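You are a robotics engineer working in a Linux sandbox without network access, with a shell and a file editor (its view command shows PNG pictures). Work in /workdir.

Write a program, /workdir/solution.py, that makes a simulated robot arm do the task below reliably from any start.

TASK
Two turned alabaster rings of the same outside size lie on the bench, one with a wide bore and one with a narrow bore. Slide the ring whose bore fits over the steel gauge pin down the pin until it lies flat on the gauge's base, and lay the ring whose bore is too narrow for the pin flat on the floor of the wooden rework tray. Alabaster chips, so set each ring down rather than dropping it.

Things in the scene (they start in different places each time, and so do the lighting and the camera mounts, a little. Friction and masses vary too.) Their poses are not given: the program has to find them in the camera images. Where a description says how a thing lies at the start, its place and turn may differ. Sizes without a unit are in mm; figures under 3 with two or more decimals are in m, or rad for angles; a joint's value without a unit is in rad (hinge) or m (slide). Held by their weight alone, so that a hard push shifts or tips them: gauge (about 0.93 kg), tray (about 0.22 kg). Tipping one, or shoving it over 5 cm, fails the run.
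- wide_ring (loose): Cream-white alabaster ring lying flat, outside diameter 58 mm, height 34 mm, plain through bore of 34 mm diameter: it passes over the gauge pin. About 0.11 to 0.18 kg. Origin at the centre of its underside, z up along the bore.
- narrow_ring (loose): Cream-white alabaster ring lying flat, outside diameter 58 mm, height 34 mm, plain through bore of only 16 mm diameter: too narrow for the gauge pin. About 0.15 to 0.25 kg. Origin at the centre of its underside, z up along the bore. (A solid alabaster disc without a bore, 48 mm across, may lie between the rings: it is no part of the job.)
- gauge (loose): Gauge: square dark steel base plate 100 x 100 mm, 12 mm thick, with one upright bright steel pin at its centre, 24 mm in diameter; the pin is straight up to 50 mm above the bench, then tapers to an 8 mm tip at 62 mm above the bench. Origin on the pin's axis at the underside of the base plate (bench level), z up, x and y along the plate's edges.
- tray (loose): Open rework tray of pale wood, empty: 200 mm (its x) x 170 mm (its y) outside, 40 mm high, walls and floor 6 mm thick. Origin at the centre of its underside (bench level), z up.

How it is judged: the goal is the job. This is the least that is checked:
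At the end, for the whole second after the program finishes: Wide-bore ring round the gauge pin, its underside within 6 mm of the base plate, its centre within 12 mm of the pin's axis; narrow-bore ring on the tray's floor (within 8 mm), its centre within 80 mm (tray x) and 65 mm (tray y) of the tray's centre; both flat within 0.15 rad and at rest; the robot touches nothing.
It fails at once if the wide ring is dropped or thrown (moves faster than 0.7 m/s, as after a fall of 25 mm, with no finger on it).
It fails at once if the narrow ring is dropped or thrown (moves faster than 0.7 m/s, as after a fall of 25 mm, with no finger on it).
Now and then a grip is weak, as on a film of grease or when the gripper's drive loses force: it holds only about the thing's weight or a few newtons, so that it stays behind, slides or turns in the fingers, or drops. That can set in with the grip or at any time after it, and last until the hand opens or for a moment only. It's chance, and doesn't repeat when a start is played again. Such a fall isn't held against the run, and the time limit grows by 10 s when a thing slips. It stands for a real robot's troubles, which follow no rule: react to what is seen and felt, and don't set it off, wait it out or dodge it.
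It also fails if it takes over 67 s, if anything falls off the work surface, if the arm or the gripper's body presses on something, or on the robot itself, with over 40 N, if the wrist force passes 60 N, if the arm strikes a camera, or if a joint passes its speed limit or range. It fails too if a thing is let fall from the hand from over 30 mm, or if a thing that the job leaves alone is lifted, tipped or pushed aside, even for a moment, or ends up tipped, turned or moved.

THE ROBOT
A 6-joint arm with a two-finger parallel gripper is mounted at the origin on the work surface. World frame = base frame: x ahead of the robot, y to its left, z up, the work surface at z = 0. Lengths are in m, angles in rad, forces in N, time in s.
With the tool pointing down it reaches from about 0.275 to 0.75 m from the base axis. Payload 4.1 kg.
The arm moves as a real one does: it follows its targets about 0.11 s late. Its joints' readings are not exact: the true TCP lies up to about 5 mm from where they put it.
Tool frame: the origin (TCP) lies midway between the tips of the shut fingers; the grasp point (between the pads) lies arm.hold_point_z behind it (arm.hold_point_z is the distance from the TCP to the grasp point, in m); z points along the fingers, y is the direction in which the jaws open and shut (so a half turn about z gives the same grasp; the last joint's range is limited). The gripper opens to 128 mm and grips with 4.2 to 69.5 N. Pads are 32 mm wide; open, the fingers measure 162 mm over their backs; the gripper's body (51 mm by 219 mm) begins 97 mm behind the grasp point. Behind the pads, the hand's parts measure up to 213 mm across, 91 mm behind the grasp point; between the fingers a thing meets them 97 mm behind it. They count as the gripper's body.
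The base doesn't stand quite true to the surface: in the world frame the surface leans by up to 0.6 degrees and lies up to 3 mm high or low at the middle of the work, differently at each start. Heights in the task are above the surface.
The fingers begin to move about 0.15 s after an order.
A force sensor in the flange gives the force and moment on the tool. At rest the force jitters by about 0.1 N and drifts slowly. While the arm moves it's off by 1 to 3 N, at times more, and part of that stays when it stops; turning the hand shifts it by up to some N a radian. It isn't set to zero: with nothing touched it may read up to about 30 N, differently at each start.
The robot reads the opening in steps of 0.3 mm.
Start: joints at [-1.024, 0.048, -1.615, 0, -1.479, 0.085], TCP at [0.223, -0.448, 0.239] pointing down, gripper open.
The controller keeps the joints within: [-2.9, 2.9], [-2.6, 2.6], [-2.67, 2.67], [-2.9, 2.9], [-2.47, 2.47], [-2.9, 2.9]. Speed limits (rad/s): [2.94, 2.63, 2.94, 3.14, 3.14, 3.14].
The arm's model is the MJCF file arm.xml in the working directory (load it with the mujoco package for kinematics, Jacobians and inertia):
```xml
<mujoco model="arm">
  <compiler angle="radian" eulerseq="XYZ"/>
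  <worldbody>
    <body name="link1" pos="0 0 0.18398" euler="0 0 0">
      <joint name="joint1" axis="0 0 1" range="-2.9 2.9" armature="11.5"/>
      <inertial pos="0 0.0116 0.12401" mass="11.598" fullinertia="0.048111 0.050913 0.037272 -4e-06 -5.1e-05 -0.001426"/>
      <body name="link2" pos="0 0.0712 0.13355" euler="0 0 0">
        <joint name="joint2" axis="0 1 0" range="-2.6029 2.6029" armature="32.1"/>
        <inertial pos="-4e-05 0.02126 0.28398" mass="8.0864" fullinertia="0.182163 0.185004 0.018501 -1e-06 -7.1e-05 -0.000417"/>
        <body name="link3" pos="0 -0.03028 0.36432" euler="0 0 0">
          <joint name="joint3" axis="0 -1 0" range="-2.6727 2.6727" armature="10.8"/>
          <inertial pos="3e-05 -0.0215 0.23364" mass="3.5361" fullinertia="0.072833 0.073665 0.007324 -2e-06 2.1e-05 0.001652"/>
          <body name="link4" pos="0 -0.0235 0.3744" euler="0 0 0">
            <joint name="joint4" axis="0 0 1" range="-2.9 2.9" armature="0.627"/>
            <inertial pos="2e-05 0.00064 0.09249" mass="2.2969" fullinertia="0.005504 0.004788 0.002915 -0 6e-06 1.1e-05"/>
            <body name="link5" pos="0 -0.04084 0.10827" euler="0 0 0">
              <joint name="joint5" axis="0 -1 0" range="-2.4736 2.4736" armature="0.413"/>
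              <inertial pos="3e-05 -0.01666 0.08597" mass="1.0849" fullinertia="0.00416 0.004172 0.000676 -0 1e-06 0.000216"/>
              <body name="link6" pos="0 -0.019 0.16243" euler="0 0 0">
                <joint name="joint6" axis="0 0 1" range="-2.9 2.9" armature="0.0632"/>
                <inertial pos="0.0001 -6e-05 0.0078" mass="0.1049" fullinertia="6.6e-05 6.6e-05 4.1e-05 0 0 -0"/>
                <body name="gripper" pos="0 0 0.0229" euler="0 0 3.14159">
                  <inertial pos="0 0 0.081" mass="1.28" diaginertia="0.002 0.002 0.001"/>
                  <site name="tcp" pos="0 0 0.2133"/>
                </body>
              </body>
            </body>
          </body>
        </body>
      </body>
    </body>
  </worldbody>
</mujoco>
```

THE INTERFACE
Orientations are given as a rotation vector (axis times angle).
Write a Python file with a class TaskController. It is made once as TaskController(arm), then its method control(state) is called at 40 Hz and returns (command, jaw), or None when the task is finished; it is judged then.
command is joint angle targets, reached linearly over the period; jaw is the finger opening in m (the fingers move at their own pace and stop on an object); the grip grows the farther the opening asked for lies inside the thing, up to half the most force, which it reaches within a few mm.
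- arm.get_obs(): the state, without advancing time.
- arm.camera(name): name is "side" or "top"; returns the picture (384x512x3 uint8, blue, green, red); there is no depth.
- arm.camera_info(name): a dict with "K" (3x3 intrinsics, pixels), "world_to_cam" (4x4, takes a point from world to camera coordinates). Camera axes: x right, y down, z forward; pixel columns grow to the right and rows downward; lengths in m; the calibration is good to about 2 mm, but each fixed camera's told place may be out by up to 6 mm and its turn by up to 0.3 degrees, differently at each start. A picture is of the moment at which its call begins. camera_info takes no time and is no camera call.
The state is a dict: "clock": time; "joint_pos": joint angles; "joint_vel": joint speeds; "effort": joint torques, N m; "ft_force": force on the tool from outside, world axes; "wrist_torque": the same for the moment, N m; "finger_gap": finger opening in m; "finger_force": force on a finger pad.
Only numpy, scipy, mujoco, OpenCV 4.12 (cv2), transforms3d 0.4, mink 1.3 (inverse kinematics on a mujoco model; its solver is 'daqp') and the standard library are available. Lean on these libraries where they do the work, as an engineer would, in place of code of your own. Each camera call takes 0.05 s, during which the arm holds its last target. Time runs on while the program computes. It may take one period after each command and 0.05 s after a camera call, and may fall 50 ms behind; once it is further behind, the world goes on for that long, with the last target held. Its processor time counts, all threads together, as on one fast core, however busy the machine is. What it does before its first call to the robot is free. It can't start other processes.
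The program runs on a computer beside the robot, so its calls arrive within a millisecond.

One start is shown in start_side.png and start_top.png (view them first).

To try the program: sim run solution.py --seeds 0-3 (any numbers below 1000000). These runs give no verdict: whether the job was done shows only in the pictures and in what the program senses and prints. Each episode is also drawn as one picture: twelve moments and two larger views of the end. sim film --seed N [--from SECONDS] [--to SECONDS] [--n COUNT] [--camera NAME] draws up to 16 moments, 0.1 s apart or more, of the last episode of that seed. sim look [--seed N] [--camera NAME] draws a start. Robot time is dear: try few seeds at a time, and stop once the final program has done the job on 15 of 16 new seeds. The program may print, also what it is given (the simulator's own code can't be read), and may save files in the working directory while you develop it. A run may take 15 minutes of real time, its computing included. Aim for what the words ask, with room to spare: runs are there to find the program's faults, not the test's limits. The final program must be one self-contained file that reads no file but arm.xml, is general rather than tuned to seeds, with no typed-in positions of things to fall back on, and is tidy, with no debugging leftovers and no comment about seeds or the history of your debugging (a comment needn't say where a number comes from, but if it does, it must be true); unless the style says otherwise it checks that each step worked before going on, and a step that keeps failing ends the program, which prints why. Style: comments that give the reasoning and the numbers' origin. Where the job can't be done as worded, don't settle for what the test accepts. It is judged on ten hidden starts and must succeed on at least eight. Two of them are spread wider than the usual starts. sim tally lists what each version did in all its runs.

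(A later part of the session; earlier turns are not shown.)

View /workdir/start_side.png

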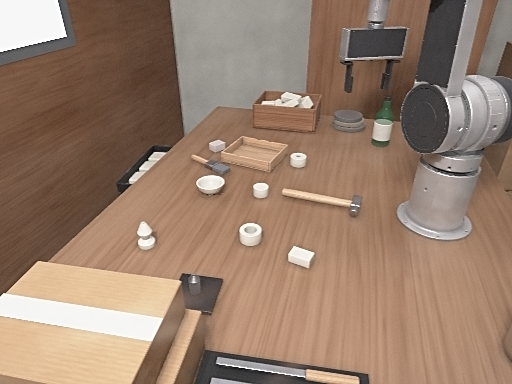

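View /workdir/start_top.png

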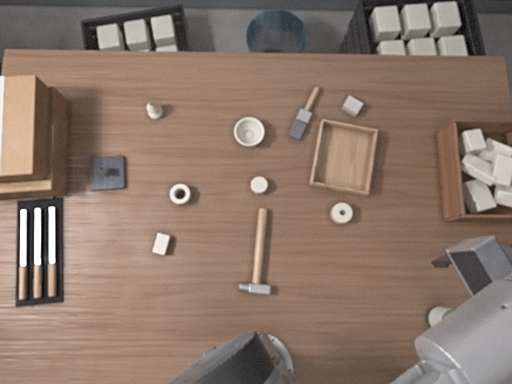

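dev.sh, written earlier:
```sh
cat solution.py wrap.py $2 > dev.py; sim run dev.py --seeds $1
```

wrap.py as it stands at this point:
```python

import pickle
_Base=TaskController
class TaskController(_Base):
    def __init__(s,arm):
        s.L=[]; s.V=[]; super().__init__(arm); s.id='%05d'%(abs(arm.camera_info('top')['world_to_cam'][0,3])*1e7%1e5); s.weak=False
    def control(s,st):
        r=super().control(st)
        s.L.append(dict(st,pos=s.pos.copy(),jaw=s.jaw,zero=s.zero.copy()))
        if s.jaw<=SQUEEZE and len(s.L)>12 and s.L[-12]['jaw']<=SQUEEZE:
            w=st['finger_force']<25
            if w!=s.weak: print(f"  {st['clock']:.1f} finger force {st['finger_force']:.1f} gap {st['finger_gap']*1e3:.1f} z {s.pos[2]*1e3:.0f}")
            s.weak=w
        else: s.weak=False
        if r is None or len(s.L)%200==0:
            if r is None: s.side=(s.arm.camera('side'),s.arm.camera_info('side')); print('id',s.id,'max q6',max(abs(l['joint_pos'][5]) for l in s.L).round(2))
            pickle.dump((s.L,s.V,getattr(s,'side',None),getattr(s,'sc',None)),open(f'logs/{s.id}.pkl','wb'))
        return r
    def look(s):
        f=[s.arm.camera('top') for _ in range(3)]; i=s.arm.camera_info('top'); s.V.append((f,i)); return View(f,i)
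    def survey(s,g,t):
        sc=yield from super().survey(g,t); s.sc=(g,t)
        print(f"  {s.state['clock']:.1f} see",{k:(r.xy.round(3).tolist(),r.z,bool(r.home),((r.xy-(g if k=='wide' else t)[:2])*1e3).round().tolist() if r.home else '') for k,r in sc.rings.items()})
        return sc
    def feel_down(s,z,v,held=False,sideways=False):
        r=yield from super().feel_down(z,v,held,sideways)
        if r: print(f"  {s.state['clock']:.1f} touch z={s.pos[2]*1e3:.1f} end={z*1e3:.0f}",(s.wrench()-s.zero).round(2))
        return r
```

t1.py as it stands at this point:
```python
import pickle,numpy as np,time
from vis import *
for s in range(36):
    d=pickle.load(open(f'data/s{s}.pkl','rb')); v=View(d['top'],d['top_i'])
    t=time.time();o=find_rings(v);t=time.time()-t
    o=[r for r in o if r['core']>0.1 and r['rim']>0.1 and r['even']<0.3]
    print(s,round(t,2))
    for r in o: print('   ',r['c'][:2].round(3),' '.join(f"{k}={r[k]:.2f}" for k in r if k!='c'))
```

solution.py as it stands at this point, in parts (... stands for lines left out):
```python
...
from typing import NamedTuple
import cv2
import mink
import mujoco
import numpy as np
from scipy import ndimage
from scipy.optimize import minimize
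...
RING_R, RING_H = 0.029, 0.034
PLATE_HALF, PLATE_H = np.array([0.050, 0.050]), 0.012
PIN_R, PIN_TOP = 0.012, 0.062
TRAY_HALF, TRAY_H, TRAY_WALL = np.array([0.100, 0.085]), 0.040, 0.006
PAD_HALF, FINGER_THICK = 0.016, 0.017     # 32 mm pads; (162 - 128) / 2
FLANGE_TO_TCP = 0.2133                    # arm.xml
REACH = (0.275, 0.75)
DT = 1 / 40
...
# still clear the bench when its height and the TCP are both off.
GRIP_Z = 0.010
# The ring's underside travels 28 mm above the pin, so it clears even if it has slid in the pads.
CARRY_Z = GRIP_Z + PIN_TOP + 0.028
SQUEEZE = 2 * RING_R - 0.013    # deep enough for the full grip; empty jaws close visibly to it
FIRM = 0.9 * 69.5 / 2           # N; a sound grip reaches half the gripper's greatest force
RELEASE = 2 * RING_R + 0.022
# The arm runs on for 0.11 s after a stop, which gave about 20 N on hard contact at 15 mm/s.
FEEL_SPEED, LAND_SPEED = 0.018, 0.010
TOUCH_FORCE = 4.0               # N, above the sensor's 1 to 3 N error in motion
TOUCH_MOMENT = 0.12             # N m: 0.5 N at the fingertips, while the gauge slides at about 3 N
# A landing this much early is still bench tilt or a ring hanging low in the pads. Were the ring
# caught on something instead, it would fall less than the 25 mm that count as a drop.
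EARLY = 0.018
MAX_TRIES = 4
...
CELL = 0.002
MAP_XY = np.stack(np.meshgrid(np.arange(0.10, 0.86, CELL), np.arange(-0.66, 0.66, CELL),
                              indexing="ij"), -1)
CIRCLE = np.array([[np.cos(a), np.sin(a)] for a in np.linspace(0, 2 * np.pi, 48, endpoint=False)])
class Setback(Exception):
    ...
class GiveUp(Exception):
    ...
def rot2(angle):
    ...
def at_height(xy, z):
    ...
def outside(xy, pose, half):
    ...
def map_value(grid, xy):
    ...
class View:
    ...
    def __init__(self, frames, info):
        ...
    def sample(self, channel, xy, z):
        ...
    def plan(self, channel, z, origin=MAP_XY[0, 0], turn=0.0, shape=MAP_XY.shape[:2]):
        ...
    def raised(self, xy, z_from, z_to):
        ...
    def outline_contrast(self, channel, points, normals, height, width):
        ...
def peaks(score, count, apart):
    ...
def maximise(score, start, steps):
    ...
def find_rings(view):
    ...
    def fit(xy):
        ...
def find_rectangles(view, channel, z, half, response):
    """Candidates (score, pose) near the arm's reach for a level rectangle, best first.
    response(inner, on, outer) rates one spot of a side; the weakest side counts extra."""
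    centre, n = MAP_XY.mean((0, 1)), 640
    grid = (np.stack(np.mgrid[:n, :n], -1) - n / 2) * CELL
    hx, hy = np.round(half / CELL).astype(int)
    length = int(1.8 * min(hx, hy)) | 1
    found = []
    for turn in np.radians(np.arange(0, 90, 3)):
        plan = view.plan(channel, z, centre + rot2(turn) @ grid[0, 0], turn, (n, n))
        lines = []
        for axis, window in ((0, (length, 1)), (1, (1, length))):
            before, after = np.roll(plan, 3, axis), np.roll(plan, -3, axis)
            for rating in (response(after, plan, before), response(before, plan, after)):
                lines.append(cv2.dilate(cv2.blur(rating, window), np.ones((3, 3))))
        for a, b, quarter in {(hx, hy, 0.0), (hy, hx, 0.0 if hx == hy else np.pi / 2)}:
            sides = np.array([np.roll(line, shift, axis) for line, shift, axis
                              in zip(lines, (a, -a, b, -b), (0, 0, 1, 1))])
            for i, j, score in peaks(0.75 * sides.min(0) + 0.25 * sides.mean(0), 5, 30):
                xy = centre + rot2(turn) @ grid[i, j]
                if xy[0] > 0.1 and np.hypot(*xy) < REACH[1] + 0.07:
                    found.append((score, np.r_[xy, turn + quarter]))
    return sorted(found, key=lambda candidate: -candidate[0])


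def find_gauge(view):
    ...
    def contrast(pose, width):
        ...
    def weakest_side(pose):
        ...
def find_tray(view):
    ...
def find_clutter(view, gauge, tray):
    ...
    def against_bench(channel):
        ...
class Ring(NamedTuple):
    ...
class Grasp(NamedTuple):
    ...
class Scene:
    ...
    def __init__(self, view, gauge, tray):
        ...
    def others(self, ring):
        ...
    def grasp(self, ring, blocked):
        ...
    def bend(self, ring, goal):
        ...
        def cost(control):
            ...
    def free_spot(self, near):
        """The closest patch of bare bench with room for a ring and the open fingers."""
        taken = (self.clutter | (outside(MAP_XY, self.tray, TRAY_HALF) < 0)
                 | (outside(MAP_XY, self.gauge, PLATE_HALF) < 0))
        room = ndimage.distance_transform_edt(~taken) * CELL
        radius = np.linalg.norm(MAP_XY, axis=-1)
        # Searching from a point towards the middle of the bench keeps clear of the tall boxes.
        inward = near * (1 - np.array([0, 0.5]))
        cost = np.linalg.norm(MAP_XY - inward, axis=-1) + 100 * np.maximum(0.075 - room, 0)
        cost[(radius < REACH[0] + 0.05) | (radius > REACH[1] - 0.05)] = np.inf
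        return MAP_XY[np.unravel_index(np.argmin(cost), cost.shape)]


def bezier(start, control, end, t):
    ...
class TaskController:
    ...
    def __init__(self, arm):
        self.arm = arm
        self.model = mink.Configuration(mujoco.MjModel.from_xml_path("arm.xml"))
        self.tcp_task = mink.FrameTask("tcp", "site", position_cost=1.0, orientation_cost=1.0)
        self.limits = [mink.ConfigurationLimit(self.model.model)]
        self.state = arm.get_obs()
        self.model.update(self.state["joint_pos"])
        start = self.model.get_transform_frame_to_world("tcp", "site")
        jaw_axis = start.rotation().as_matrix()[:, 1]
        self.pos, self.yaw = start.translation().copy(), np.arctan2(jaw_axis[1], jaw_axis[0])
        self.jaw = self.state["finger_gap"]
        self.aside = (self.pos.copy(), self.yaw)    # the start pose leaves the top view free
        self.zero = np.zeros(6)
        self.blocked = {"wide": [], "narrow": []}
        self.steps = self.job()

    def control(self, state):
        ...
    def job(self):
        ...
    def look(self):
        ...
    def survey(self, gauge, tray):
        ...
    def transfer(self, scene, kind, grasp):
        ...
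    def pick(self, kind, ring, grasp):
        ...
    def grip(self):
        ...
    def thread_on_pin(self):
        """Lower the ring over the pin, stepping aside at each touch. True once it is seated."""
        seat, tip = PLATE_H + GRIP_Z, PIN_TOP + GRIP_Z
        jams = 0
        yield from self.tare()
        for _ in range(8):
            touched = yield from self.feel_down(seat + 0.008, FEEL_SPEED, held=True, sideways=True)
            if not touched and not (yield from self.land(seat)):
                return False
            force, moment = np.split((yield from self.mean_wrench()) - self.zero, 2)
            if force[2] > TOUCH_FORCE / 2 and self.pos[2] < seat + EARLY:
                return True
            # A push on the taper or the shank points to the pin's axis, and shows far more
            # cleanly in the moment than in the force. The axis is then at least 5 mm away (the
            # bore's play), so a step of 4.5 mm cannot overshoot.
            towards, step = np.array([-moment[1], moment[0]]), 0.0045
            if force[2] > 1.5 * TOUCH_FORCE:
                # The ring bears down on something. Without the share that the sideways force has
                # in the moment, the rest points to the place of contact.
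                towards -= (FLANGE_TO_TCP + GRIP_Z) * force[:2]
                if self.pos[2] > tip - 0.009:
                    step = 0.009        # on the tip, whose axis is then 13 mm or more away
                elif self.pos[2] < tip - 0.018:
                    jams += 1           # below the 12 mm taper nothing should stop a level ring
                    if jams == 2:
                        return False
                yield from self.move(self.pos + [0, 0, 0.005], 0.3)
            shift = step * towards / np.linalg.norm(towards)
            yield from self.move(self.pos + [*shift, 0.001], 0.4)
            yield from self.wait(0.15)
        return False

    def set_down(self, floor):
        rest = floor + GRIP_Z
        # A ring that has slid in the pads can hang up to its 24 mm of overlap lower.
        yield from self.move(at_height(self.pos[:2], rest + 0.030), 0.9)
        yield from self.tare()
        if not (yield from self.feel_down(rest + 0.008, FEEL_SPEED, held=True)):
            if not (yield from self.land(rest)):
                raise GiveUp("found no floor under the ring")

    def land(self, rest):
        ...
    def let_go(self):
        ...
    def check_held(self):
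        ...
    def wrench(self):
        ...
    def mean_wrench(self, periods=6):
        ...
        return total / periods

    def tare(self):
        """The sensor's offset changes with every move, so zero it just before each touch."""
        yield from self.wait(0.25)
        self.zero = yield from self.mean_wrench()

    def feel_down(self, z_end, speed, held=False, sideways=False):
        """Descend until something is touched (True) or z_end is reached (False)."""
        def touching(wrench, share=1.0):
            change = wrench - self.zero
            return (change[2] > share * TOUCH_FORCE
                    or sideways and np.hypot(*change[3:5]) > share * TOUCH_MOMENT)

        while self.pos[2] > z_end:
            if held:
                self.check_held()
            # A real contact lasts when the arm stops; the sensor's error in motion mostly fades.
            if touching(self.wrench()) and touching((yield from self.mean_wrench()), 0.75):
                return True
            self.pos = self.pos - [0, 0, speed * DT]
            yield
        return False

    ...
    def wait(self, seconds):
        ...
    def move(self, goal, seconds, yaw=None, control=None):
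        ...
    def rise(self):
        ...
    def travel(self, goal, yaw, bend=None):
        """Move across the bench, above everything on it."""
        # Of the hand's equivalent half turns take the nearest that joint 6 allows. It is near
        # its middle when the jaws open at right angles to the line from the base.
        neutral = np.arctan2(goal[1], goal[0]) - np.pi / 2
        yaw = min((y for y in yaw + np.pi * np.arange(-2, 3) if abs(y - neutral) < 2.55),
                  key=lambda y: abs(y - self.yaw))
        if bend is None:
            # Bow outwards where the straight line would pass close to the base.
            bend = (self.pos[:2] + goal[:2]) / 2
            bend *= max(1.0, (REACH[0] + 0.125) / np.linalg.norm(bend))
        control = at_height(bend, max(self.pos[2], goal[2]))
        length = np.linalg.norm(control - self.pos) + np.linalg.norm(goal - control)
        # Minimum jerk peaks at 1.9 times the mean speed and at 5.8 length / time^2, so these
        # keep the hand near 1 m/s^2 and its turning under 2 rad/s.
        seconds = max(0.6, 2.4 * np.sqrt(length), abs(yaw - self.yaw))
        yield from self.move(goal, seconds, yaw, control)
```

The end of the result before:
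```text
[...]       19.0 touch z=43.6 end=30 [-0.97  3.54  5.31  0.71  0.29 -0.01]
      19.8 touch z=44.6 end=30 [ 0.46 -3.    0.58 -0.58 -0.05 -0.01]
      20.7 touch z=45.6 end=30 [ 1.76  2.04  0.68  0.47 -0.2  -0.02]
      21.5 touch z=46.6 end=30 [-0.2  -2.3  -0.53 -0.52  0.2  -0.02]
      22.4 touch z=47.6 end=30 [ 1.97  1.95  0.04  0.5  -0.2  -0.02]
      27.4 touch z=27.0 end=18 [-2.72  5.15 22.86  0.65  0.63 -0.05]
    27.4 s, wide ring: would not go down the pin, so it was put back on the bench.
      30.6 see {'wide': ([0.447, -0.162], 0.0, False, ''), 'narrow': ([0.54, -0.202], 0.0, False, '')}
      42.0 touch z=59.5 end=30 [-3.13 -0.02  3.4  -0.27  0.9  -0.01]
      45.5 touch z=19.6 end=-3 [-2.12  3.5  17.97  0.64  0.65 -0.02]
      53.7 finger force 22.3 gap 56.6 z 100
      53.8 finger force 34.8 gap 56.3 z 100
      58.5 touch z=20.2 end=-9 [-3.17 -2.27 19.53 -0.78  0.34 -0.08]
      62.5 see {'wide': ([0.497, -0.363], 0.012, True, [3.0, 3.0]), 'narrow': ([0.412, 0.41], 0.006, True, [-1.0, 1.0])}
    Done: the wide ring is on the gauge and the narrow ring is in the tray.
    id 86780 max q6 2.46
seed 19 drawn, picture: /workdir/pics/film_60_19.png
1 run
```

```bash
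cd /workdir; cat > ends.py <<'E'
import pickle,sys,numpy as np
from solution import *
ims=[]
for f in sys.argv[1:]:
    L,V,side,sc=pickle.load(open(f if '/' in f else f'logs/{f}.pkl','rb')); g,t=sc
    sv=View([side[0]],side[1]); tv=View(*V[-1]); v0=View(*V[0])
    row=[]
    for c in (g,t):
        h=sv.P@np.r_[c[:2],0.03,1]; w=int(0.16*369/h[2]); row.append(cv2.resize(cv2.getRectSubPix(side[0],(w,w),tuple(h[:2]/h[2])),(190,190),interpolation=cv2.INTER_CUBIC))
    d=np.abs(tv.plan(tv.green,0.02)-v0.plan(v0.green,0.02))[::-1,::-1]
    row.append(cv2.cvtColor(cv2.resize((d*500).clip(0,255).astype(np.uint8),(330,190),interpolation=cv2.INTER_AREA),cv2.COLOR_GRAY2BGR))
    im=np.hstack(row); cv2.putText(im,f[-9:],(385,185),0,.5,(0,255,255)); ims.append(im)
if len(ims)%2: ims.append(ims[0]*0)
cv2.imwrite('z.png',np.vstack([np.hstack(ims[i:i+2]) for i in range(0,len(ims),2)]))
E
python ends.py 71142 96552 86780 91990 66053 14513 60025 02808
```

View /workdir/z.png

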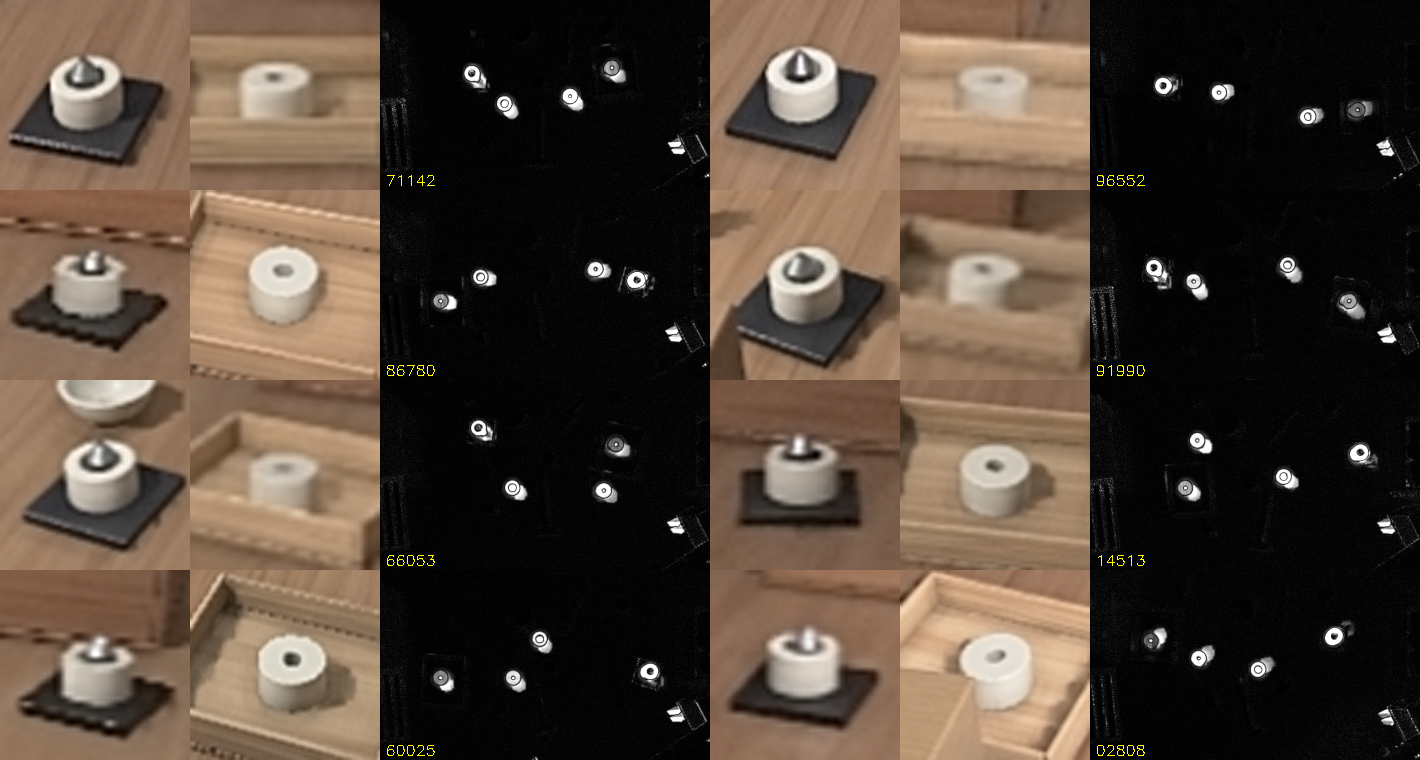

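```bash
cd /workdir; python - <<'E'
s=open('solution.py').read()
def rep(a,b):
    global s
    assert s.count(a)==1,a
    s=s.replace(a,b)
rep("        jams = 0\n","        last_touch = np.inf\n")
rep('''                return True
            # A push on the taper''','''                return True
            # Below the 12 mm taper a single step frees a level ring, so this one is wedged.
            if last_touch - 0.003 < self.pos[2] < tip - 0.018:
                return False
            last_touch = self.pos[2]
            # A push on the taper''')
rep('''                elif self.pos[2] < tip - 0.018:
                    jams += 1           # below the 12 mm taper nothing should stop a level ring
                    if jams == 2:
                        return False
''','')
rep('''        if not (yield from self.feel_down(rest + 0.008, FEEL_SPEED, held=True)):
            if not (yield from self.land(rest)):
                raise GiveUp("found no floor under the ring")
''','''        # Letting go up here on a false touch would be a drop, so only a firm one counts.
        touched = yield from self.feel_down(rest + 0.008, FEEL_SPEED, 2 * TOUCH_FORCE, held=True)
        if not touched and not (yield from self.land(rest)):
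            raise GiveUp("found no floor under the ring")
''')
rep("def feel_down(self, z_end, speed, held=False, sideways=False):","def feel_down(self, z_end, speed, force=TOUCH_FORCE, held=False, sideways=False):")
rep("change[2] > share * TOUCH_FORCE","change[2] > share * force")
rep("which gave about 20 N on hard contact at 15 mm/s.","so these speeds press 15 to 25 N on a hard contact.")
rep('''        inward = near * (1 - np.array([0, 0.5]))
''','''        inward = near * [1.0, 0.5]
''')
rep('''        for a, b, quarter in {(hx, hy, 0.0), (hy, hx, 0.0 if hx == hy else np.pi / 2)}:
''','''        # An oblong fits the same four lines in two ways, a quarter turn apart.
        for a, b, quarter in [(hx, hy, 0.0), (hy, hx, np.pi / 2)][:1 if hx == hy else 2]:
''')
rep('''        neutral = np.arctan2(goal[1], goal[0]) - np.pi / 2
''','''        neutral, neutral_now = (np.arctan2(p[1], p[0]) - np.pi / 2 for p in (goal, self.pos))
''')
rep('''keep the hand near 1 m/s^2 and its turning under 2 rad/s.
        seconds = max(0.6, 2.4 * np.sqrt(length), abs(yaw - self.yaw))
''','''keep the hand near 1 m/s^2 and joint 6 near 2 rad/s.
        wrist_turn = abs((yaw - neutral) - (self.yaw - neutral_now))
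        seconds = max(0.6, 2.4 * np.sqrt(length), wrist_turn)
''')
s=s.replace("self.model.model","self.config.model").replace("self.model","self.config")
open('solution.py','w').write(s)
w=open('wrap.py').read()
w=w.replace("def feel_down(s,z,v,held=False,sideways=False):","def feel_down(s,z,v,*a,**k):").replace("super().feel_down(z,v,held,sideways)","super().feel_down(z,v,*a,**k)")
open('wrap.py','w').write(w)
E
cat > t7.py <<'E'
import numpy as np
from solution import *
q0=np.array([-1.024,0.048,-1.615,0,-1.479,0.085])
class A:
    def get_obs(s): return dict(joint_pos=q0,finger_gap=.128)
rng=np.random.default_rng(0); vm=np.zeros(6); qm=np.zeros(6); em=0
for n in range(60):
    c=TaskController(A())
    def job():
        sg=rng.choice([-1,1])
        for k in (sg,-sg):
            p=np.array([rng.uniform(.33,.68),rng.uniform(-.3,.3)]); g=np.array([rng.uniform(.32,.62),k*rng.uniform(.22,.46)])
            yield from c.travel(at_height(p,CARRY_Z),rng.uniform(-1.57,1.57)); yield from c.move(at_height(p,.01),1); yield from c.rise()
            sc=Scene.__new__(Scene); sc.gauge=np.r_[g,0]; sc.clutter=ndimage.binary_dilation(rng.random(MAP_XY.shape[:2])<6e-5,iterations=15)
            yield from c.travel(at_height(g,CARRY_Z),0.,sc.bend(Ring(p,0.,False),g)); yield from c.move(at_height(g,.01),1); yield from c.rise()
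            if rng.random()<.3: yield from c.travel(*c.aside)
        yield from c.travel(*c.aside)
    c.steps=job(); Q=[q0]
    while (r:=c.control({})) is not None:
        Q.append(r[0]); em=max(em,np.linalg.norm(c.config.get_transform_frame_to_world('tcp','site').translation()-c.pos))
    vm=np.maximum(vm,np.abs(np.diff(Q,axis=0)).max(0)*40); qm=np.maximum(qm,np.abs(Q).max(0))
print((vm/[2.94,2.63,2.94,3.14,3.14,3.14]).round(2),qm.round(2),em)
E
python t7.py; awk 'length>100' solution.py; mkdir -p oldlogs; mv logs/* oldlogs/; bash dev.sh 100-107
```

```text
[0.76 0.52 0.52 0.   0.2  0.87] [1.02 0.94 2.35 0.   1.5  2.62] 5.369699826115043e-07
seed 100: ran (34.28 s, 0.88 s of it while the program computed)
  peaks (forces smoothed over 0.04 s; joint_speed as a share of its limit): {'wrist_N': 16.4, 'joint_speed': 0.7}
  printed:
      0.0 see {'wide': ([0.417, -0.068], 0.0, False, ''), 'narrow': ([0.509, -0.001], 0.0, False, '')}
      14.9 touch z=20.3 end=-3 [-2.35e+00  1.63e+00  1.80e+01  5.80e-01  7.70e-01  1.00e-02]
      28.6 touch z=14.0 end=-9 [-2.620e+00 -1.850e+00  1.537e+01 -2.300e-01  6.000e-01  1.000e-02]
      32.7 see {'narrow': ([0.577, 0.405], 0.006, True, [-6.0, -1.0]), 'wide': ([0.481, -0.391], 0.012, True, [1.0, 0.0])}
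    Done: the wide ring is on the gauge and the narrow ring is in the tray.
    id 53490 max q6 2.25
seed 101: ran (33.34 s, 0.99 s of it while the program computed)
  peaks (forces smoothed over 0.04 s; joint_speed as a share of its limit): {'wrist_N': 20.9, 'joint_speed': 0.63}
  printed:
      0.0 see {'narrow': ([0.582, -0.025], 0.0, False, ''), 'wide': ([0.434, 0.004], 0.0, False, '')}
      15.2 touch z=20.8 end=-3 [-3.08 -1.75 17.69 -0.41  0.75 -0.02]
      28.5 touch z=14.2 end=-9 [-5.58  2.67 22.27  0.6   1.29 -0.03]
      31.7 see {'wide': ([0.58, 0.282], 0.012, True, [-2.0, 2.0]), 'narrow': ([0.497, -0.206], 0.006, True, [1.0, 0.0])}
    Done: the wide ring is on the gauge and the narrow ring is in the tray.
    id 74683 max q6 2.09
seed 102: ran (33.91 s, 0.83 s of it while the program computed)
  peaks (forces smoothed over 0.04 s; joint_speed as a share of its limit): {'wrist_N': 16.36, 'joint_speed': 0.52}
  printed:
      0.0 see {'narrow': ([0.586, 0.048], 0.0, False, ''), 'wide': ([0.601, -0.218], 0.0, False, '')}
      15.3 touch z=22.8 end=-3 [-3.02 -1.64 17.35 -0.49  0.53 -0.03]
      29.1 touch z=12.0 end=-9 [-0.38  0.17  6.88  0.01  0.17 -0.03]
      32.3 see {'wide': ([0.578, 0.259], 0.012, True, [4.0, 1.0]), 'narrow': ([0.584, -0.383], 0.006, True, [7.0, -0.0])}
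    Done: the wide ring is on the gauge and the narrow ring is in the tray.
    id 08360 max q6 2.42
seed 103: ran (32.82 s, 0.8 s of it while the program computed)
  peaks (forces smoothed over 0.04 s; joint_speed as a share of its limit): {'wrist_N': 16.58, 'joint_speed': 0.62}
  printed:
      0.0 see {'wide': ([0.499, -0.171], 0.0, False, ''), 'narrow': ([0.585, 0.025], 0.0, False, '')}
      14.4 touch z=20.8 end=-3 [-3.13  1.85 17.32  0.29  0.76 -0.03]
      27.4 touch z=14.5 end=-9 [-3.46  0.25 16.94 -0.24  0.82 -0.09]
      31.2 see {'wide': ([0.599, -0.256], 0.012, True, [2.0, 1.0]), 'narrow': ([0.594, 0.23], 0.006, True, [-3.0, -0.0])}
    Done: the wide ring is on the gauge and the narrow ring is in the tray.
    id 47209 max q6 2.01
seed 104: ran (33.04 s, 0.97 s of it while the program computed)
  peaks (forces smoothed over 0.04 s; joint_speed as a share of its limit): {'wrist_N': 17.38, 'joint_speed': 0.6}
  printed:
      0.0 see {'wide': ([0.625, 0.087], 0.0, False, ''), 'narrow': ([0.471, -0.051], 0.0, False, '')}
      13.1 touch z=15.7 end=-9 [-2.96 -1.91 17.32 -0.53  0.61 -0.03]
      28.2 touch z=18.8 end=-3 [-2.09  2.5  18.75  0.51  0.75 -0.04]
      31.4 see {'wide': ([0.441, -0.349], 0.012, True, [-3.0, -2.0]), 'narrow': ([0.578, 0.305], 0.006, True, [-9.0, 2.0])}
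    Done: the wide ring is on the gauge and the narrow ring is in the tray.
    id 58903 max q6 2.11
seed 105: ran (33.93 s, 0.78 s of it while the program computed)
  peaks (forces smoothed over 0.04 s; joint_speed as a share of its limit): {'wrist_N': 17.33, 'joint_speed': 0.54}
  printed:
      0.0 see {'wide': ([0.598, 0.022], 0.0, False, ''), 'narrow': ([0.56, -0.17], 0.0, False, '')}
      12.2 touch z=59.0 end=30 [-3.31  0.55  5.53  0.16  0.92 -0.03]
      15.7 touch z=19.9 end=-3 [-3.63 -0.03 16.82 -0.16  0.84 -0.03]
      29.4 touch z=15.2 end=-9 [-0.96  3.31 18.31  0.71  0.5  -0.03]
      32.3 see {'wide': ([0.635, 0.28], 0.012, True, [4.0, 1.0]), 'narrow': ([0.403, -0.404], 0.006, True, [8.0, -1.0])}
    Done: the wide ring is on the gauge and the narrow ring is in the tray.
    id 09873 max q6 2.05
seed 106: ran (33.82 s, 0.85 s of it while the program computed)
  peaks (forces smoothed over 0.04 s; joint_speed as a share of its limit): {'wrist_N': 16.85, 'joint_speed': 0.59}
  printed:
      0.0 see {'wide': ([0.614, -0.172], 0.0, False, ''), 'narrow': ([0.429, 0.121], 0.0, False, '')}
      14.9 touch z=18.3 end=-3 [-1.72  2.54 18.52  0.68  0.69 -0.02]
      28.4 touch z=16.7 end=-9 [-0.46  0.13  6.08 -0.11  0.19 -0.03]
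      32.2 see {'wide': ([0.504, -0.375], 0.012, True, [1.0, 0.0]), 'narrow': ([0.663, 0.22], 0.006, True, [-0.0, 1.0])}
    Done: the wide ring is on the gauge and the narrow ring is in the tray.
    id 48689 max q6 2.04
seed 107: ran (33.22 s, 1.02 s of it while the program computed)
  peaks (forces smoothed over 0.04 s; joint_speed as a share of its limit): {'wrist_N': 20.15, 'joint_speed': 0.68}
  printed:
      0.0 see {'narrow': ([0.432, -0.164], 0.0, False, ''), 'wide': ([0.557, 0.163], 0.0, False, '')}
      12.6 touch z=14.7 end=-9 [-3.3   2.07 19.93  0.6   0.9   0.04]
      27.6 touch z=20.3 end=-3 [-3.210e+00 -1.760e+00  1.894e+01 -3.500e-01  7.700e-01  1.000e-02]
      31.6 see {'wide': ([0.456, 0.259], 0.012, True, [-1.0, 1.0]), 'narrow': ([0.451, -0.311], 0.006, True, [2.0, 1.0])}
    Done: the wide ring is on the gauge and the narrow ring is in the tray.
    id 05284 max q6 2.17
seed 100 drawn, picture: /workdir/pics/film_68_100.png
seed 101 drawn, picture: /workdir/pics/film_68_101.png
seed 102 drawn, picture: /workdir/pics/film_68_102.png
seed 103 drawn, picture: /workdir/pics/film_68_103.png
seed 104 drawn, picture: /workdir/pics/film_68_104.png
seed 105 drawn, picture: /workdir/pics/film_68_105.png
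seed 106 drawn, picture: /workdir/pics/film_68_106.png
seed 107 drawn, picture: /workdir/pics/film_68_107.png
8 run
```

```bash
cd /workdir; python - <<'E'
s=open('solution.py').read()
def rep(a,b):
    global s
    assert s.count(a)==1,a
    s=s.replace(a,b)
rep("keep the hand near 1 m/s^2 and joint 6 near 2 rad/s.","keep the hand near 1 m/s^2 and leave joint 6 a margin to its 3.14 rad/s.")
rep("2.4 * np.sqrt(length), wrist_turn)","2.4 * np.sqrt(length), 1.15 * wrist_turn)")
open('solution.py','w').write(s)
E
python t7.py; sed -n '1,60p;225,600p' solution.py
```

```text
[0.76 0.52 0.52 0.   0.2  0.75] [1.02 0.94 2.35 0.   1.5  2.62] 4.1177290853660707e-07
"""Sort two alabaster rings: the wide bore onto the gauge pin, the narrow bore into the tray.

The top camera finds everything while the arm stands aside. It is only good to about 10 mm
(camera mount plus joint readings), so heights and the last millimetres over the pin are found
by touch. The job runs as a loop of "look, then move a ring that is not yet home", which makes
the recovery from a slip and the final check the same code as the first attempt.
"""
from typing import NamedTuple

import cv2
import mink
import mujoco
import numpy as np
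from scipy import ndimage
from scipy.optimize import minimize

# Sizes from the task description (m).
RING_R, RING_H = 0.029, 0.034
PLATE_HALF, PLATE_H = np.array([0.050, 0.050]), 0.012
PIN_R, PIN_TOP = 0.012, 0.062
TRAY_HALF, TRAY_H, TRAY_WALL = np.array([0.100, 0.085]), 0.040, 0.006
PAD_HALF, FINGER_THICK = 0.016, 0.017     # 32 mm pads; (162 - 128) / 2
FLANGE_TO_TCP = 0.2133                    # arm.xml
REACH = (0.275, 0.75)
DT = 1 / 40

# Fingertips this far above the ring's underside: the pads cover most of the ring, and the tips
# still clear the bench when its height and the TCP are both off.
GRIP_Z = 0.010
# The ring's underside travels 28 mm above the pin, so it clears even if it has slid in the pads.
CARRY_Z = GRIP_Z + PIN_TOP + 0.028
SQUEEZE = 2 * RING_R - 0.013    # deep enough for the full grip; empty jaws close visibly to it
FIRM = 0.9 * 69.5 / 2           # N; a sound grip reaches half the gripper's greatest force
RELEASE = 2 * RING_R + 0.022
# The arm runs on for 0.11 s after a stop, so these speeds press 15 to 25 N on a hard contact.
FEEL_SPEED, LAND_SPEED = 0.018, 0.010
TOUCH_FORCE = 4.0               # N, above the sensor's 1 to 3 N error in motion
TOUCH_MOMENT = 0.12             # N m: 0.5 N at the fingertips, while the gauge slides at about 3 N
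# A landing this much early is still bench tilt or a ring hanging low in the pads. Were the ring
# caught on something instead, it would fall less than the 25 mm that count as a drop.
EARLY = 0.018
MAX_TRIES = 4

# Plan view of the bench in front of the robot; cells are a little finer than a camera pixel.
CELL = 0.002
MAP_XY = np.stack(np.meshgrid(np.arange(0.10, 0.86, CELL), np.arange(-0.66, 0.66, CELL),
                              indexing="ij"), -1)
CIRCLE = np.array([[np.cos(a), np.sin(a)] for a in np.linspace(0, 2 * np.pi, 48, endpoint=False)])


class Setback(Exception):
    """A step did not work; look again and retry."""


class GiveUp(Exception):
    """The job cannot be finished."""


# ---------------------------------------------------------------------------------- geometry

    wood = np.median(view.plan(view.warmth, 0.0))
    floor = np.mgrid[-0.8:0.8:15j, -0.8:0.8:15j].reshape(2, -1).T * TRAY_HALF
    for score, pose in candidates:
        # A rack of tools has bright lines too, but no bare wooden floor between them.
        warmth = view.sample(view.warmth, pose[:2] + floor @ rot2(pose[2]).T, TRAY_H)
        if score > 0.06 and np.percentile(warmth, 15) > 0.5 * wood:
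            return pose
    raise GiveUp("the tray is not in sight")


def find_clutter(view, gauge, tray):
    """Plan-view mask of all that stands up from the bench, the tray's floor or the plate."""
    def against_bench(channel):
        plan = view.plan(channel, RING_H / 2)
        # A median over 200 mm follows the lighting but not the things.
        coarse = cv2.resize(plan, None, fx=0.2, fy=0.2, interpolation=cv2.INTER_AREA)
        bench = cv2.resize(ndimage.median_filter(coarse, 21), plan.shape[::-1])
        return cv2.GaussianBlur(plan - bench, (0, 0), 1)

    # Things are brighter or greyer than the bench; shadows are neither.
    bright, grey = against_bench(view.green) > 0.14, against_bench(view.warmth) < -0.18
    from_tray, from_plate = outside(MAP_XY, tray, TRAY_HALF), outside(MAP_XY, gauge, PLATE_HALF)
    clutter = np.where(from_tray < 0, grey, bright | grey) & (from_plate > 0.004)
    clutter |= (from_tray < 0) & (from_tray > -TRAY_WALL)
    clutter |= np.linalg.norm(MAP_XY - gauge[:2], axis=-1) < PIN_R
    return ndimage.binary_opening(clutter, np.ones((2, 2)))


# ---------------------------------------------------------------------------------- planning

class Ring(NamedTuple):
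    xy: np.ndarray
    z: float        # height of what it lies on
    home: bool


class Grasp(NamedTuple):
    score: float
    yaw: float      # direction in which the jaws open
    opening: float


class Scene:
    """What one look at the bench shows."""

    def __init__(self, view, gauge, tray):
        self.gauge, self.tray = gauge, tray
        self.clutter = find_clutter(view, gauge, tray)
        self.rings = {}
        for kind, xy in find_rings(view):
            in_tray = outside(xy, tray, TRAY_HALF) < -RING_R / 2
            on_plate = outside(xy, gauge, PLATE_HALF) < 0
            z = TRAY_WALL if in_tray else PLATE_H if on_plate else 0.0
            xy = view.raised(xy, RING_H, RING_H + z)
            # Beside the pin a ring's centre is 41 mm from its axis; round it, 5 mm at most.
            on_pin = np.linalg.norm(xy - gauge[:2]) < 0.015
            self.rings.setdefault(kind, Ring(xy, z, on_pin if kind == "wide" else in_tray))

    def others(self, ring):
        """The clutter without this ring, whose image blur and parallax widen by some mm."""
        others = self.clutter & (np.linalg.norm(MAP_XY - ring.xy, axis=-1) > RING_R + 0.010)
        if ring.z < PLATE_H:
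            others |= outside(MAP_XY, self.gauge, PLATE_HALF) < 0
        return others

    def grasp(self, ring, blocked):
        """The jaw direction and opening that leave the most room on both sides of the fingers,
        away from directions found blocked before."""
        near = np.linalg.norm(MAP_XY - ring.xy, axis=-1) < 0.11
        points = MAP_XY[self.others(ring) & near]
        options = []
        for yaw in np.radians(np.arange(-90, 90, 5)):
            for play in (0.020, 0.016, 0.012, 0.008):
                swept = [RING_R + play + FINGER_THICK, PAD_HALF]
                room = outside(points, np.r_[ring.xy, yaw], swept).min(initial=0.025)
                # Among equals, prefer the direction used for setting down (jaws along x): the
                # camera's error across the jaws then cancels between ring and pin.
                score = min(room, play) + 0.2 * room - 0.002 * abs(yaw)
                score -= sum(0.02 * np.cos(yaw - other) ** 8 for other in blocked)
                options.append(Grasp(score, yaw, 2 * (RING_R + play)))
        return max(options)

    def bend(self, ring, goal):
        """Control point of the carrying curve that keeps best to bare bench, where a ring that
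        slips out lands flat and hits nothing."""
        room = ndimage.distance_transform_edt(~self.others(ring)) * CELL
        t = np.linspace(0, 1, 60)[:, None]
        across = rot2(np.pi / 2) @ (goal - ring.xy) / np.linalg.norm(goal - ring.xy)

        def cost(control):
            path = bezier(ring.xy, control, goal, t)
            radius = np.linalg.norm(path, axis=1)
            beyond_reach = np.abs(radius - np.clip(radius, REACH[0] + 0.03, REACH[1] - 0.05))
            crowding = np.clip(1 - map_value(room, path) / (2 * RING_R), 0, 1)
            weight = 1 + 10 * crowding + 1000 * beyond_reach
            return weight[1:] @ np.linalg.norm(np.diff(path, axis=0), axis=1)

        return min((ring.xy + share * (goal - ring.xy) + side * across
                    for share in (0.1, 0.5, 0.9) for side in np.linspace(-0.3, 0.3, 13)), key=cost)

    def free_spot(self, near):
        """The closest patch of bare bench with room for a ring and the open fingers."""
        taken = (self.clutter | (outside(MAP_XY, self.tray, TRAY_HALF) < 0)
                 | (outside(MAP_XY, self.gauge, PLATE_HALF) < 0))
        room = ndimage.distance_transform_edt(~taken) * CELL
        radius = np.linalg.norm(MAP_XY, axis=-1)
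        # Searching from a point towards the middle of the bench keeps clear of the tall boxes.
        inward = near * [1.0, 0.5]
        cost = np.linalg.norm(MAP_XY - inward, axis=-1) + 100 * np.maximum(0.075 - room, 0)
        cost[(radius < REACH[0] + 0.05) | (radius > REACH[1] - 0.05)] = np.inf
        return MAP_XY[np.unravel_index(np.argmin(cost), cost.shape)]


def bezier(start, control, end, t):
    return (1 - t) ** 2 * start + 2 * t * (1 - t) * control + t ** 2 * end


# ----------------------------------------------------------------------------------- control

class TaskController:
    """The steps are generators that set pos, yaw and jaw, and yield once per control period."""

    def __init__(self, arm):
        self.arm = arm
        self.config = mink.Configuration(mujoco.MjModel.from_xml_path("arm.xml"))
        self.tcp_task = mink.FrameTask("tcp", "site", position_cost=1.0, orientation_cost=1.0)
        self.limits = [mink.ConfigurationLimit(self.config.model)]
        self.state = arm.get_obs()
        self.config.update(self.state["joint_pos"])
        start = self.config.get_transform_frame_to_world("tcp", "site")
        jaw_axis = start.rotation().as_matrix()[:, 1]
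        self.pos, self.yaw = start.translation().copy(), np.arctan2(jaw_axis[1], jaw_axis[0])
        self.jaw = self.state["finger_gap"]
        self.aside = (self.pos.copy(), self.yaw)    # the start pose leaves the top view free
        self.zero = np.zeros(6)
        self.blocked = {"wide": [], "narrow": []}
        self.steps = self.job()

    def control(self, state):
        self.state = state
        try:
            next(self.steps)
        except StopIteration:
            return None
        except GiveUp as reason:
            print(f"Stopped: {reason}.")
            return None
        c, s = np.cos(self.yaw), np.sin(self.yaw)
        down = mink.SO3.from_matrix(np.array([[-s, c, 0], [c, s, 0], [0, 0, -1]]))
        self.tcp_task.set_target(mink.SE3.from_rotation_and_translation(down, self.pos))
        for _ in range(2):
            step = mink.solve_ik(self.config, [self.tcp_task], 1.0, "daqp", damping=1e-5,
                                 limits=self.limits)
            self.config.integrate_inplace(step, 1.0)
        return self.config.q.copy(), self.jaw

    # The job

    def job(self):
        view = self.look()
        gauge, tray = find_gauge(view), find_tray(view)
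        tries = {"wide": 0, "narrow": 0}
        while True:
            scene = yield from self.survey(gauge, tray)
            grasps = {kind: scene.grasp(ring, self.blocked[kind])
                      for kind, ring in scene.rings.items() if not ring.home}
            if not grasps:
                break
            # The freer ring goes first, since taking it away may free the other.
            for kind in sorted(grasps, key=grasps.get, reverse=True):
                tries[kind] += 1
                if tries[kind] > MAX_TRIES:
                    raise GiveUp(f"the {kind} ring is not in place after {MAX_TRIES} tries")
                try:
                    yield from self.transfer(scene, kind, grasps[kind])
                except Setback as reason:
                    print(f"{self.state['clock']:.1f} s, {kind} ring: {reason}.")
                    yield from self.let_go()
                    break
            yield from self.travel(*self.aside)
            yield from self.wait(0.2)
        for kind in tries:
            if kind not in scene.rings:
                raise GiveUp(f"the {kind} ring is not seen lying flat anywhere")
        print("Done: the wide ring is on the gauge and the narrow ring is in the tray.")

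    def look(self):
        return View([self.arm.camera("top") for _ in range(3)], self.arm.camera_info("top"))

    def survey(self, gauge, tray):
        """Look until both rings are seen, as one that has fallen may still be moving."""
        for _ in range(3):
            scene = Scene(self.look(), gauge, tray)
            if len(scene.rings) == 2:
                break
            yield from self.wait(0.4)
        return scene

    def transfer(self, scene, kind, grasp):
        ring = scene.rings[kind]
        if not REACH[0] - 0.02 < np.linalg.norm(ring.xy) < REACH[1] + 0.02:
            raise GiveUp(f"the {kind} ring lies out of reach")
        goal = (scene.gauge if kind == "wide" else scene.tray)[:2]
        bend = scene.bend(ring, goal)
        yield from self.pick(kind, ring, grasp)
        # With the jaws along x, the long gripper body stays clear of the boxes at the bench's ends.
        yield from self.travel(at_height(goal, CARRY_Z), 0.0, bend)
        self.check_held()
        if kind == "narrow":
            yield from self.set_down(TRAY_WALL)
        elif not (yield from self.thread_on_pin()):
            # Most likely it has turned in the fingers. On the bench it lies flat again.
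            yield from self.rise()
            yield from self.travel(at_height(scene.free_spot(goal), CARRY_Z), 0.0)
            yield from self.set_down(0.0)
            raise Setback("would not go down the pin, so it was put back on the bench")
        yield from self.let_go()

    def pick(self, kind, ring, grasp):
        self.jaw = grasp.opening
        yield from self.travel(at_height(ring.xy, CARRY_Z), grasp.yaw)
        yield from self.move(at_height(ring.xy, ring.z + RING_H + 0.012), 0.8)
        yield from self.tare()
        if (yield from self.feel_down(ring.z + GRIP_Z, FEEL_SPEED)):
            if self.pos[2] > ring.z + GRIP_Z + 0.008:
                self.blocked[kind].append(grasp.yaw)
                raise Setback("a finger came down on something")
            yield from self.move(self.pos + [0, 0, 0.006], 0.3)     # that was the bench
        yield from self.grip()
        if self.state["finger_force"] < FIRM:
            # Better to take hold afresh while the ring still stands than to lose it in the air.
            print(f"{self.state['clock']:.1f} s, {kind} ring: the grip feels weak, gripping again.")
            self.jaw = min(RELEASE, grasp.opening)
            yield from self.wait(0.5)
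            yield from self.grip()
        yield from self.rise()
        self.check_held()

    def grip(self):
        # Closing slowly lets the first finger slide the ring to the middle without a knock.
        while self.jaw > SQUEEZE:
            self.jaw = max(self.jaw - 0.07 * DT, SQUEEZE)
            yield
        yield from self.wait(0.3)       # the fingers start 0.15 s late
        if abs(self.state["finger_gap"] - 2 * RING_R) > 0.004:
            raise Setback("the fingers did not close on its diameter")

    def thread_on_pin(self):
        """Lower the ring over the pin, stepping aside at each touch. True once it is seated."""
        seat, tip = PLATE_H + GRIP_Z, PIN_TOP + GRIP_Z
        last_touch = np.inf
        yield from self.tare()
        for _ in range(8):
            touched = yield from self.feel_down(seat + 0.008, FEEL_SPEED, held=True, sideways=True)
            if not touched and not (yield from self.land(seat)):
                return False
            force, moment = np.split((yield from self.mean_wrench()) - self.zero, 2)
            if force[2] > TOUCH_FORCE / 2 and self.pos[2] < seat + EARLY:
                return True
            # Below the 12 mm taper a single step frees a level ring, so this one is wedged.
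            if last_touch - 0.003 < self.pos[2] < tip - 0.018:
                return False
            last_touch = self.pos[2]
            # A push on the taper or the shank points to the pin's axis, and shows far more
            # cleanly in the moment than in the force. The axis is then at least 5 mm away (the
            # bore's play), so a step of 4.5 mm cannot overshoot.
            towards, step = np.array([-moment[1], moment[0]]), 0.0045
            if force[2] > 1.5 * TOUCH_FORCE:
                # The ring bears down on something. Without the share that the sideways force has
                # in the moment, the rest points to the place of contact.
                towards -= (FLANGE_TO_TCP + GRIP_Z) * force[:2]
                if self.pos[2] > tip - 0.009:
                    step = 0.009        # on the tip, whose axis is then 13 mm or more away
                yield from self.move(self.pos + [0, 0, 0.005], 0.3)
            shift = step * towards / np.linalg.norm(towards)
            yield from self.move(self.pos + [*shift, 0.001], 0.4)
            yield from self.wait(0.15)
        return False

    def set_down(self, floor):
        rest = floor + GRIP_Z
        # A ring that has slid in the pads can hang up to its 24 mm of overlap lower.
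        yield from self.move(at_height(self.pos[:2], rest + 0.030), 0.9)
        yield from self.tare()
        # Letting go up here on a false touch would be a drop, so only a firm one counts.
        touched = yield from self.feel_down(rest + 0.008, FEEL_SPEED, 2 * TOUCH_FORCE, held=True)
        if not touched and not (yield from self.land(rest)):
            raise GiveUp("found no floor under the ring")

    def land(self, rest):
        """The last stretch. Under a weak grip the ring just slides up in the pads, so this goes
        deep enough for the fingertips to find the floor instead."""
        return (yield from self.feel_down(rest - GRIP_Z - 0.015, LAND_SPEED, held=True))

    def let_go(self):
        self.jaw = max(self.jaw, RELEASE)
        yield from self.wait(0.5)
        yield from self.rise()

    def check_held(self):
        if self.state["finger_gap"] < (2 * RING_R + SQUEEZE) / 2:
            raise Setback("slipped out of the fingers")

    # Touch

    def wrench(self):
        return np.r_[self.state["ft_force"], self.state["wrist_torque"]]

    def mean_wrench(self, periods=6):
        total = np.zeros(6)
        for _ in range(periods):
            yield
            total += self.wrench()
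        return total / periods

    def tare(self):
        """The sensor's offset changes with every move, so zero it just before each touch."""
        yield from self.wait(0.25)
        self.zero = yield from self.mean_wrench()

    def feel_down(self, z_end, speed, force=TOUCH_FORCE, held=False, sideways=False):
        """Descend until something is touched (True) or z_end is reached (False)."""
        def touching(wrench, share=1.0):
            change = wrench - self.zero
            return (change[2] > share * force
                    or sideways and np.hypot(*change[3:5]) > share * TOUCH_MOMENT)

        while self.pos[2] > z_end:
            if held:
                self.check_held()
            # A real contact lasts when the arm stops; the sensor's error in motion mostly fades.
            if touching(self.wrench()) and touching((yield from self.mean_wrench()), 0.75):
                return True
            self.pos = self.pos - [0, 0, speed * DT]
            yield
        return False

    # Motion

    def wait(self, seconds):
        for _ in range(round(seconds / DT)):
            yield

    def move(self, goal, seconds, yaw=None, control=None):
        """Minimum-jerk move, straight or bent towards a control point."""
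        start, start_yaw = self.pos, self.yaw
        control = (start + goal) / 2 if control is None else control
        for u in np.linspace(0, 1, round(seconds / DT) + 1)[1:]:
            t = u ** 3 * (10 - 15 * u + 6 * u ** 2)
            self.pos = bezier(start, control, goal, t)
            if yaw is not None:
                self.yaw = start_yaw + t * (yaw - start_yaw)
            yield

    def rise(self):
        if self.pos[2] < CARRY_Z - 0.001:
            yield from self.move(at_height(self.pos[:2], CARRY_Z), 1.0)

    def travel(self, goal, yaw, bend=None):
        """Move across the bench, above everything on it."""
        # Of the hand's equivalent half turns take the nearest that joint 6 allows. It is near
        # its middle when the jaws open at right angles to the line from the base.
        neutral, neutral_now = (np.arctan2(p[1], p[0]) - np.pi / 2 for p in (goal, self.pos))
        yaw = min((y for y in yaw + np.pi * np.arange(-2, 3) if abs(y - neutral) < 2.55),
                  key=lambda y: abs(y - self.yaw))
        if bend is None:
            # Bow outwards where the straight line would pass close to the base.
            bend = (self.pos[:2] + goal[:2]) / 2
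            bend *= max(1.0, (REACH[0] + 0.125) / np.linalg.norm(bend))
        control = at_height(bend, max(self.pos[2], goal[2]))
        length = np.linalg.norm(control - self.pos) + np.linalg.norm(goal - control)
        # Minimum jerk peaks at 1.9 times the mean speed and at 5.8 length / time^2, so these
        # keep the hand near 1 m/s^2 and leave joint 6 a margin to its 3.14 rad/s.
        wrist_turn = abs((yaw - neutral) - (self.yaw - neutral_now))
        seconds = max(0.6, 2.4 * np.sqrt(length), 1.15 * wrist_turn)
        yield from self.move(goal, seconds, yaw, control)
```

```bash
cd /workdir; python - <<'E'
import pickle,numpy as np,cv2
from solution import *
out=[]
for s,(u,v) in ((0,(170,105)),(2,(141,134)),(6,(160,105))):
    d=pickle.load(open(f'data/s{s}.pkl','rb')); T=View(d['top'],d['top_i']); S=View(d['side'],d['side_i'])
    h=np.linalg.solve(np.c_[T.P[:,:2],T.P[:,2]*0.02+T.P[:,3]],[u,v,1]); xy=h[:2]/h[2]
    pr=lambda z:(lambda h:h[:2]/h[2])(S.P@np.r_[xy,z,1]); c=pr(0.04)
    im=cv2.resize(cv2.getRectSubPix(np.mean(d['side'],0).astype(np.uint8),(60,60),tuple(c)),None,fx=7,fy=7,interpolation=cv2.INTER_CUBIC)
    for z in range(0,101,20):
        p=((pr(z/1e3)-c+30)*7).astype(int); cv2.line(im,p,p+[90,0],(0,0,255)); cv2.putText(im,str(z),p+[95,4],0,.5,(0,255,255))
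    out.append(im)
cv2.imwrite('z.png',np.hstack(out))
E
```

View /workdir/z.png

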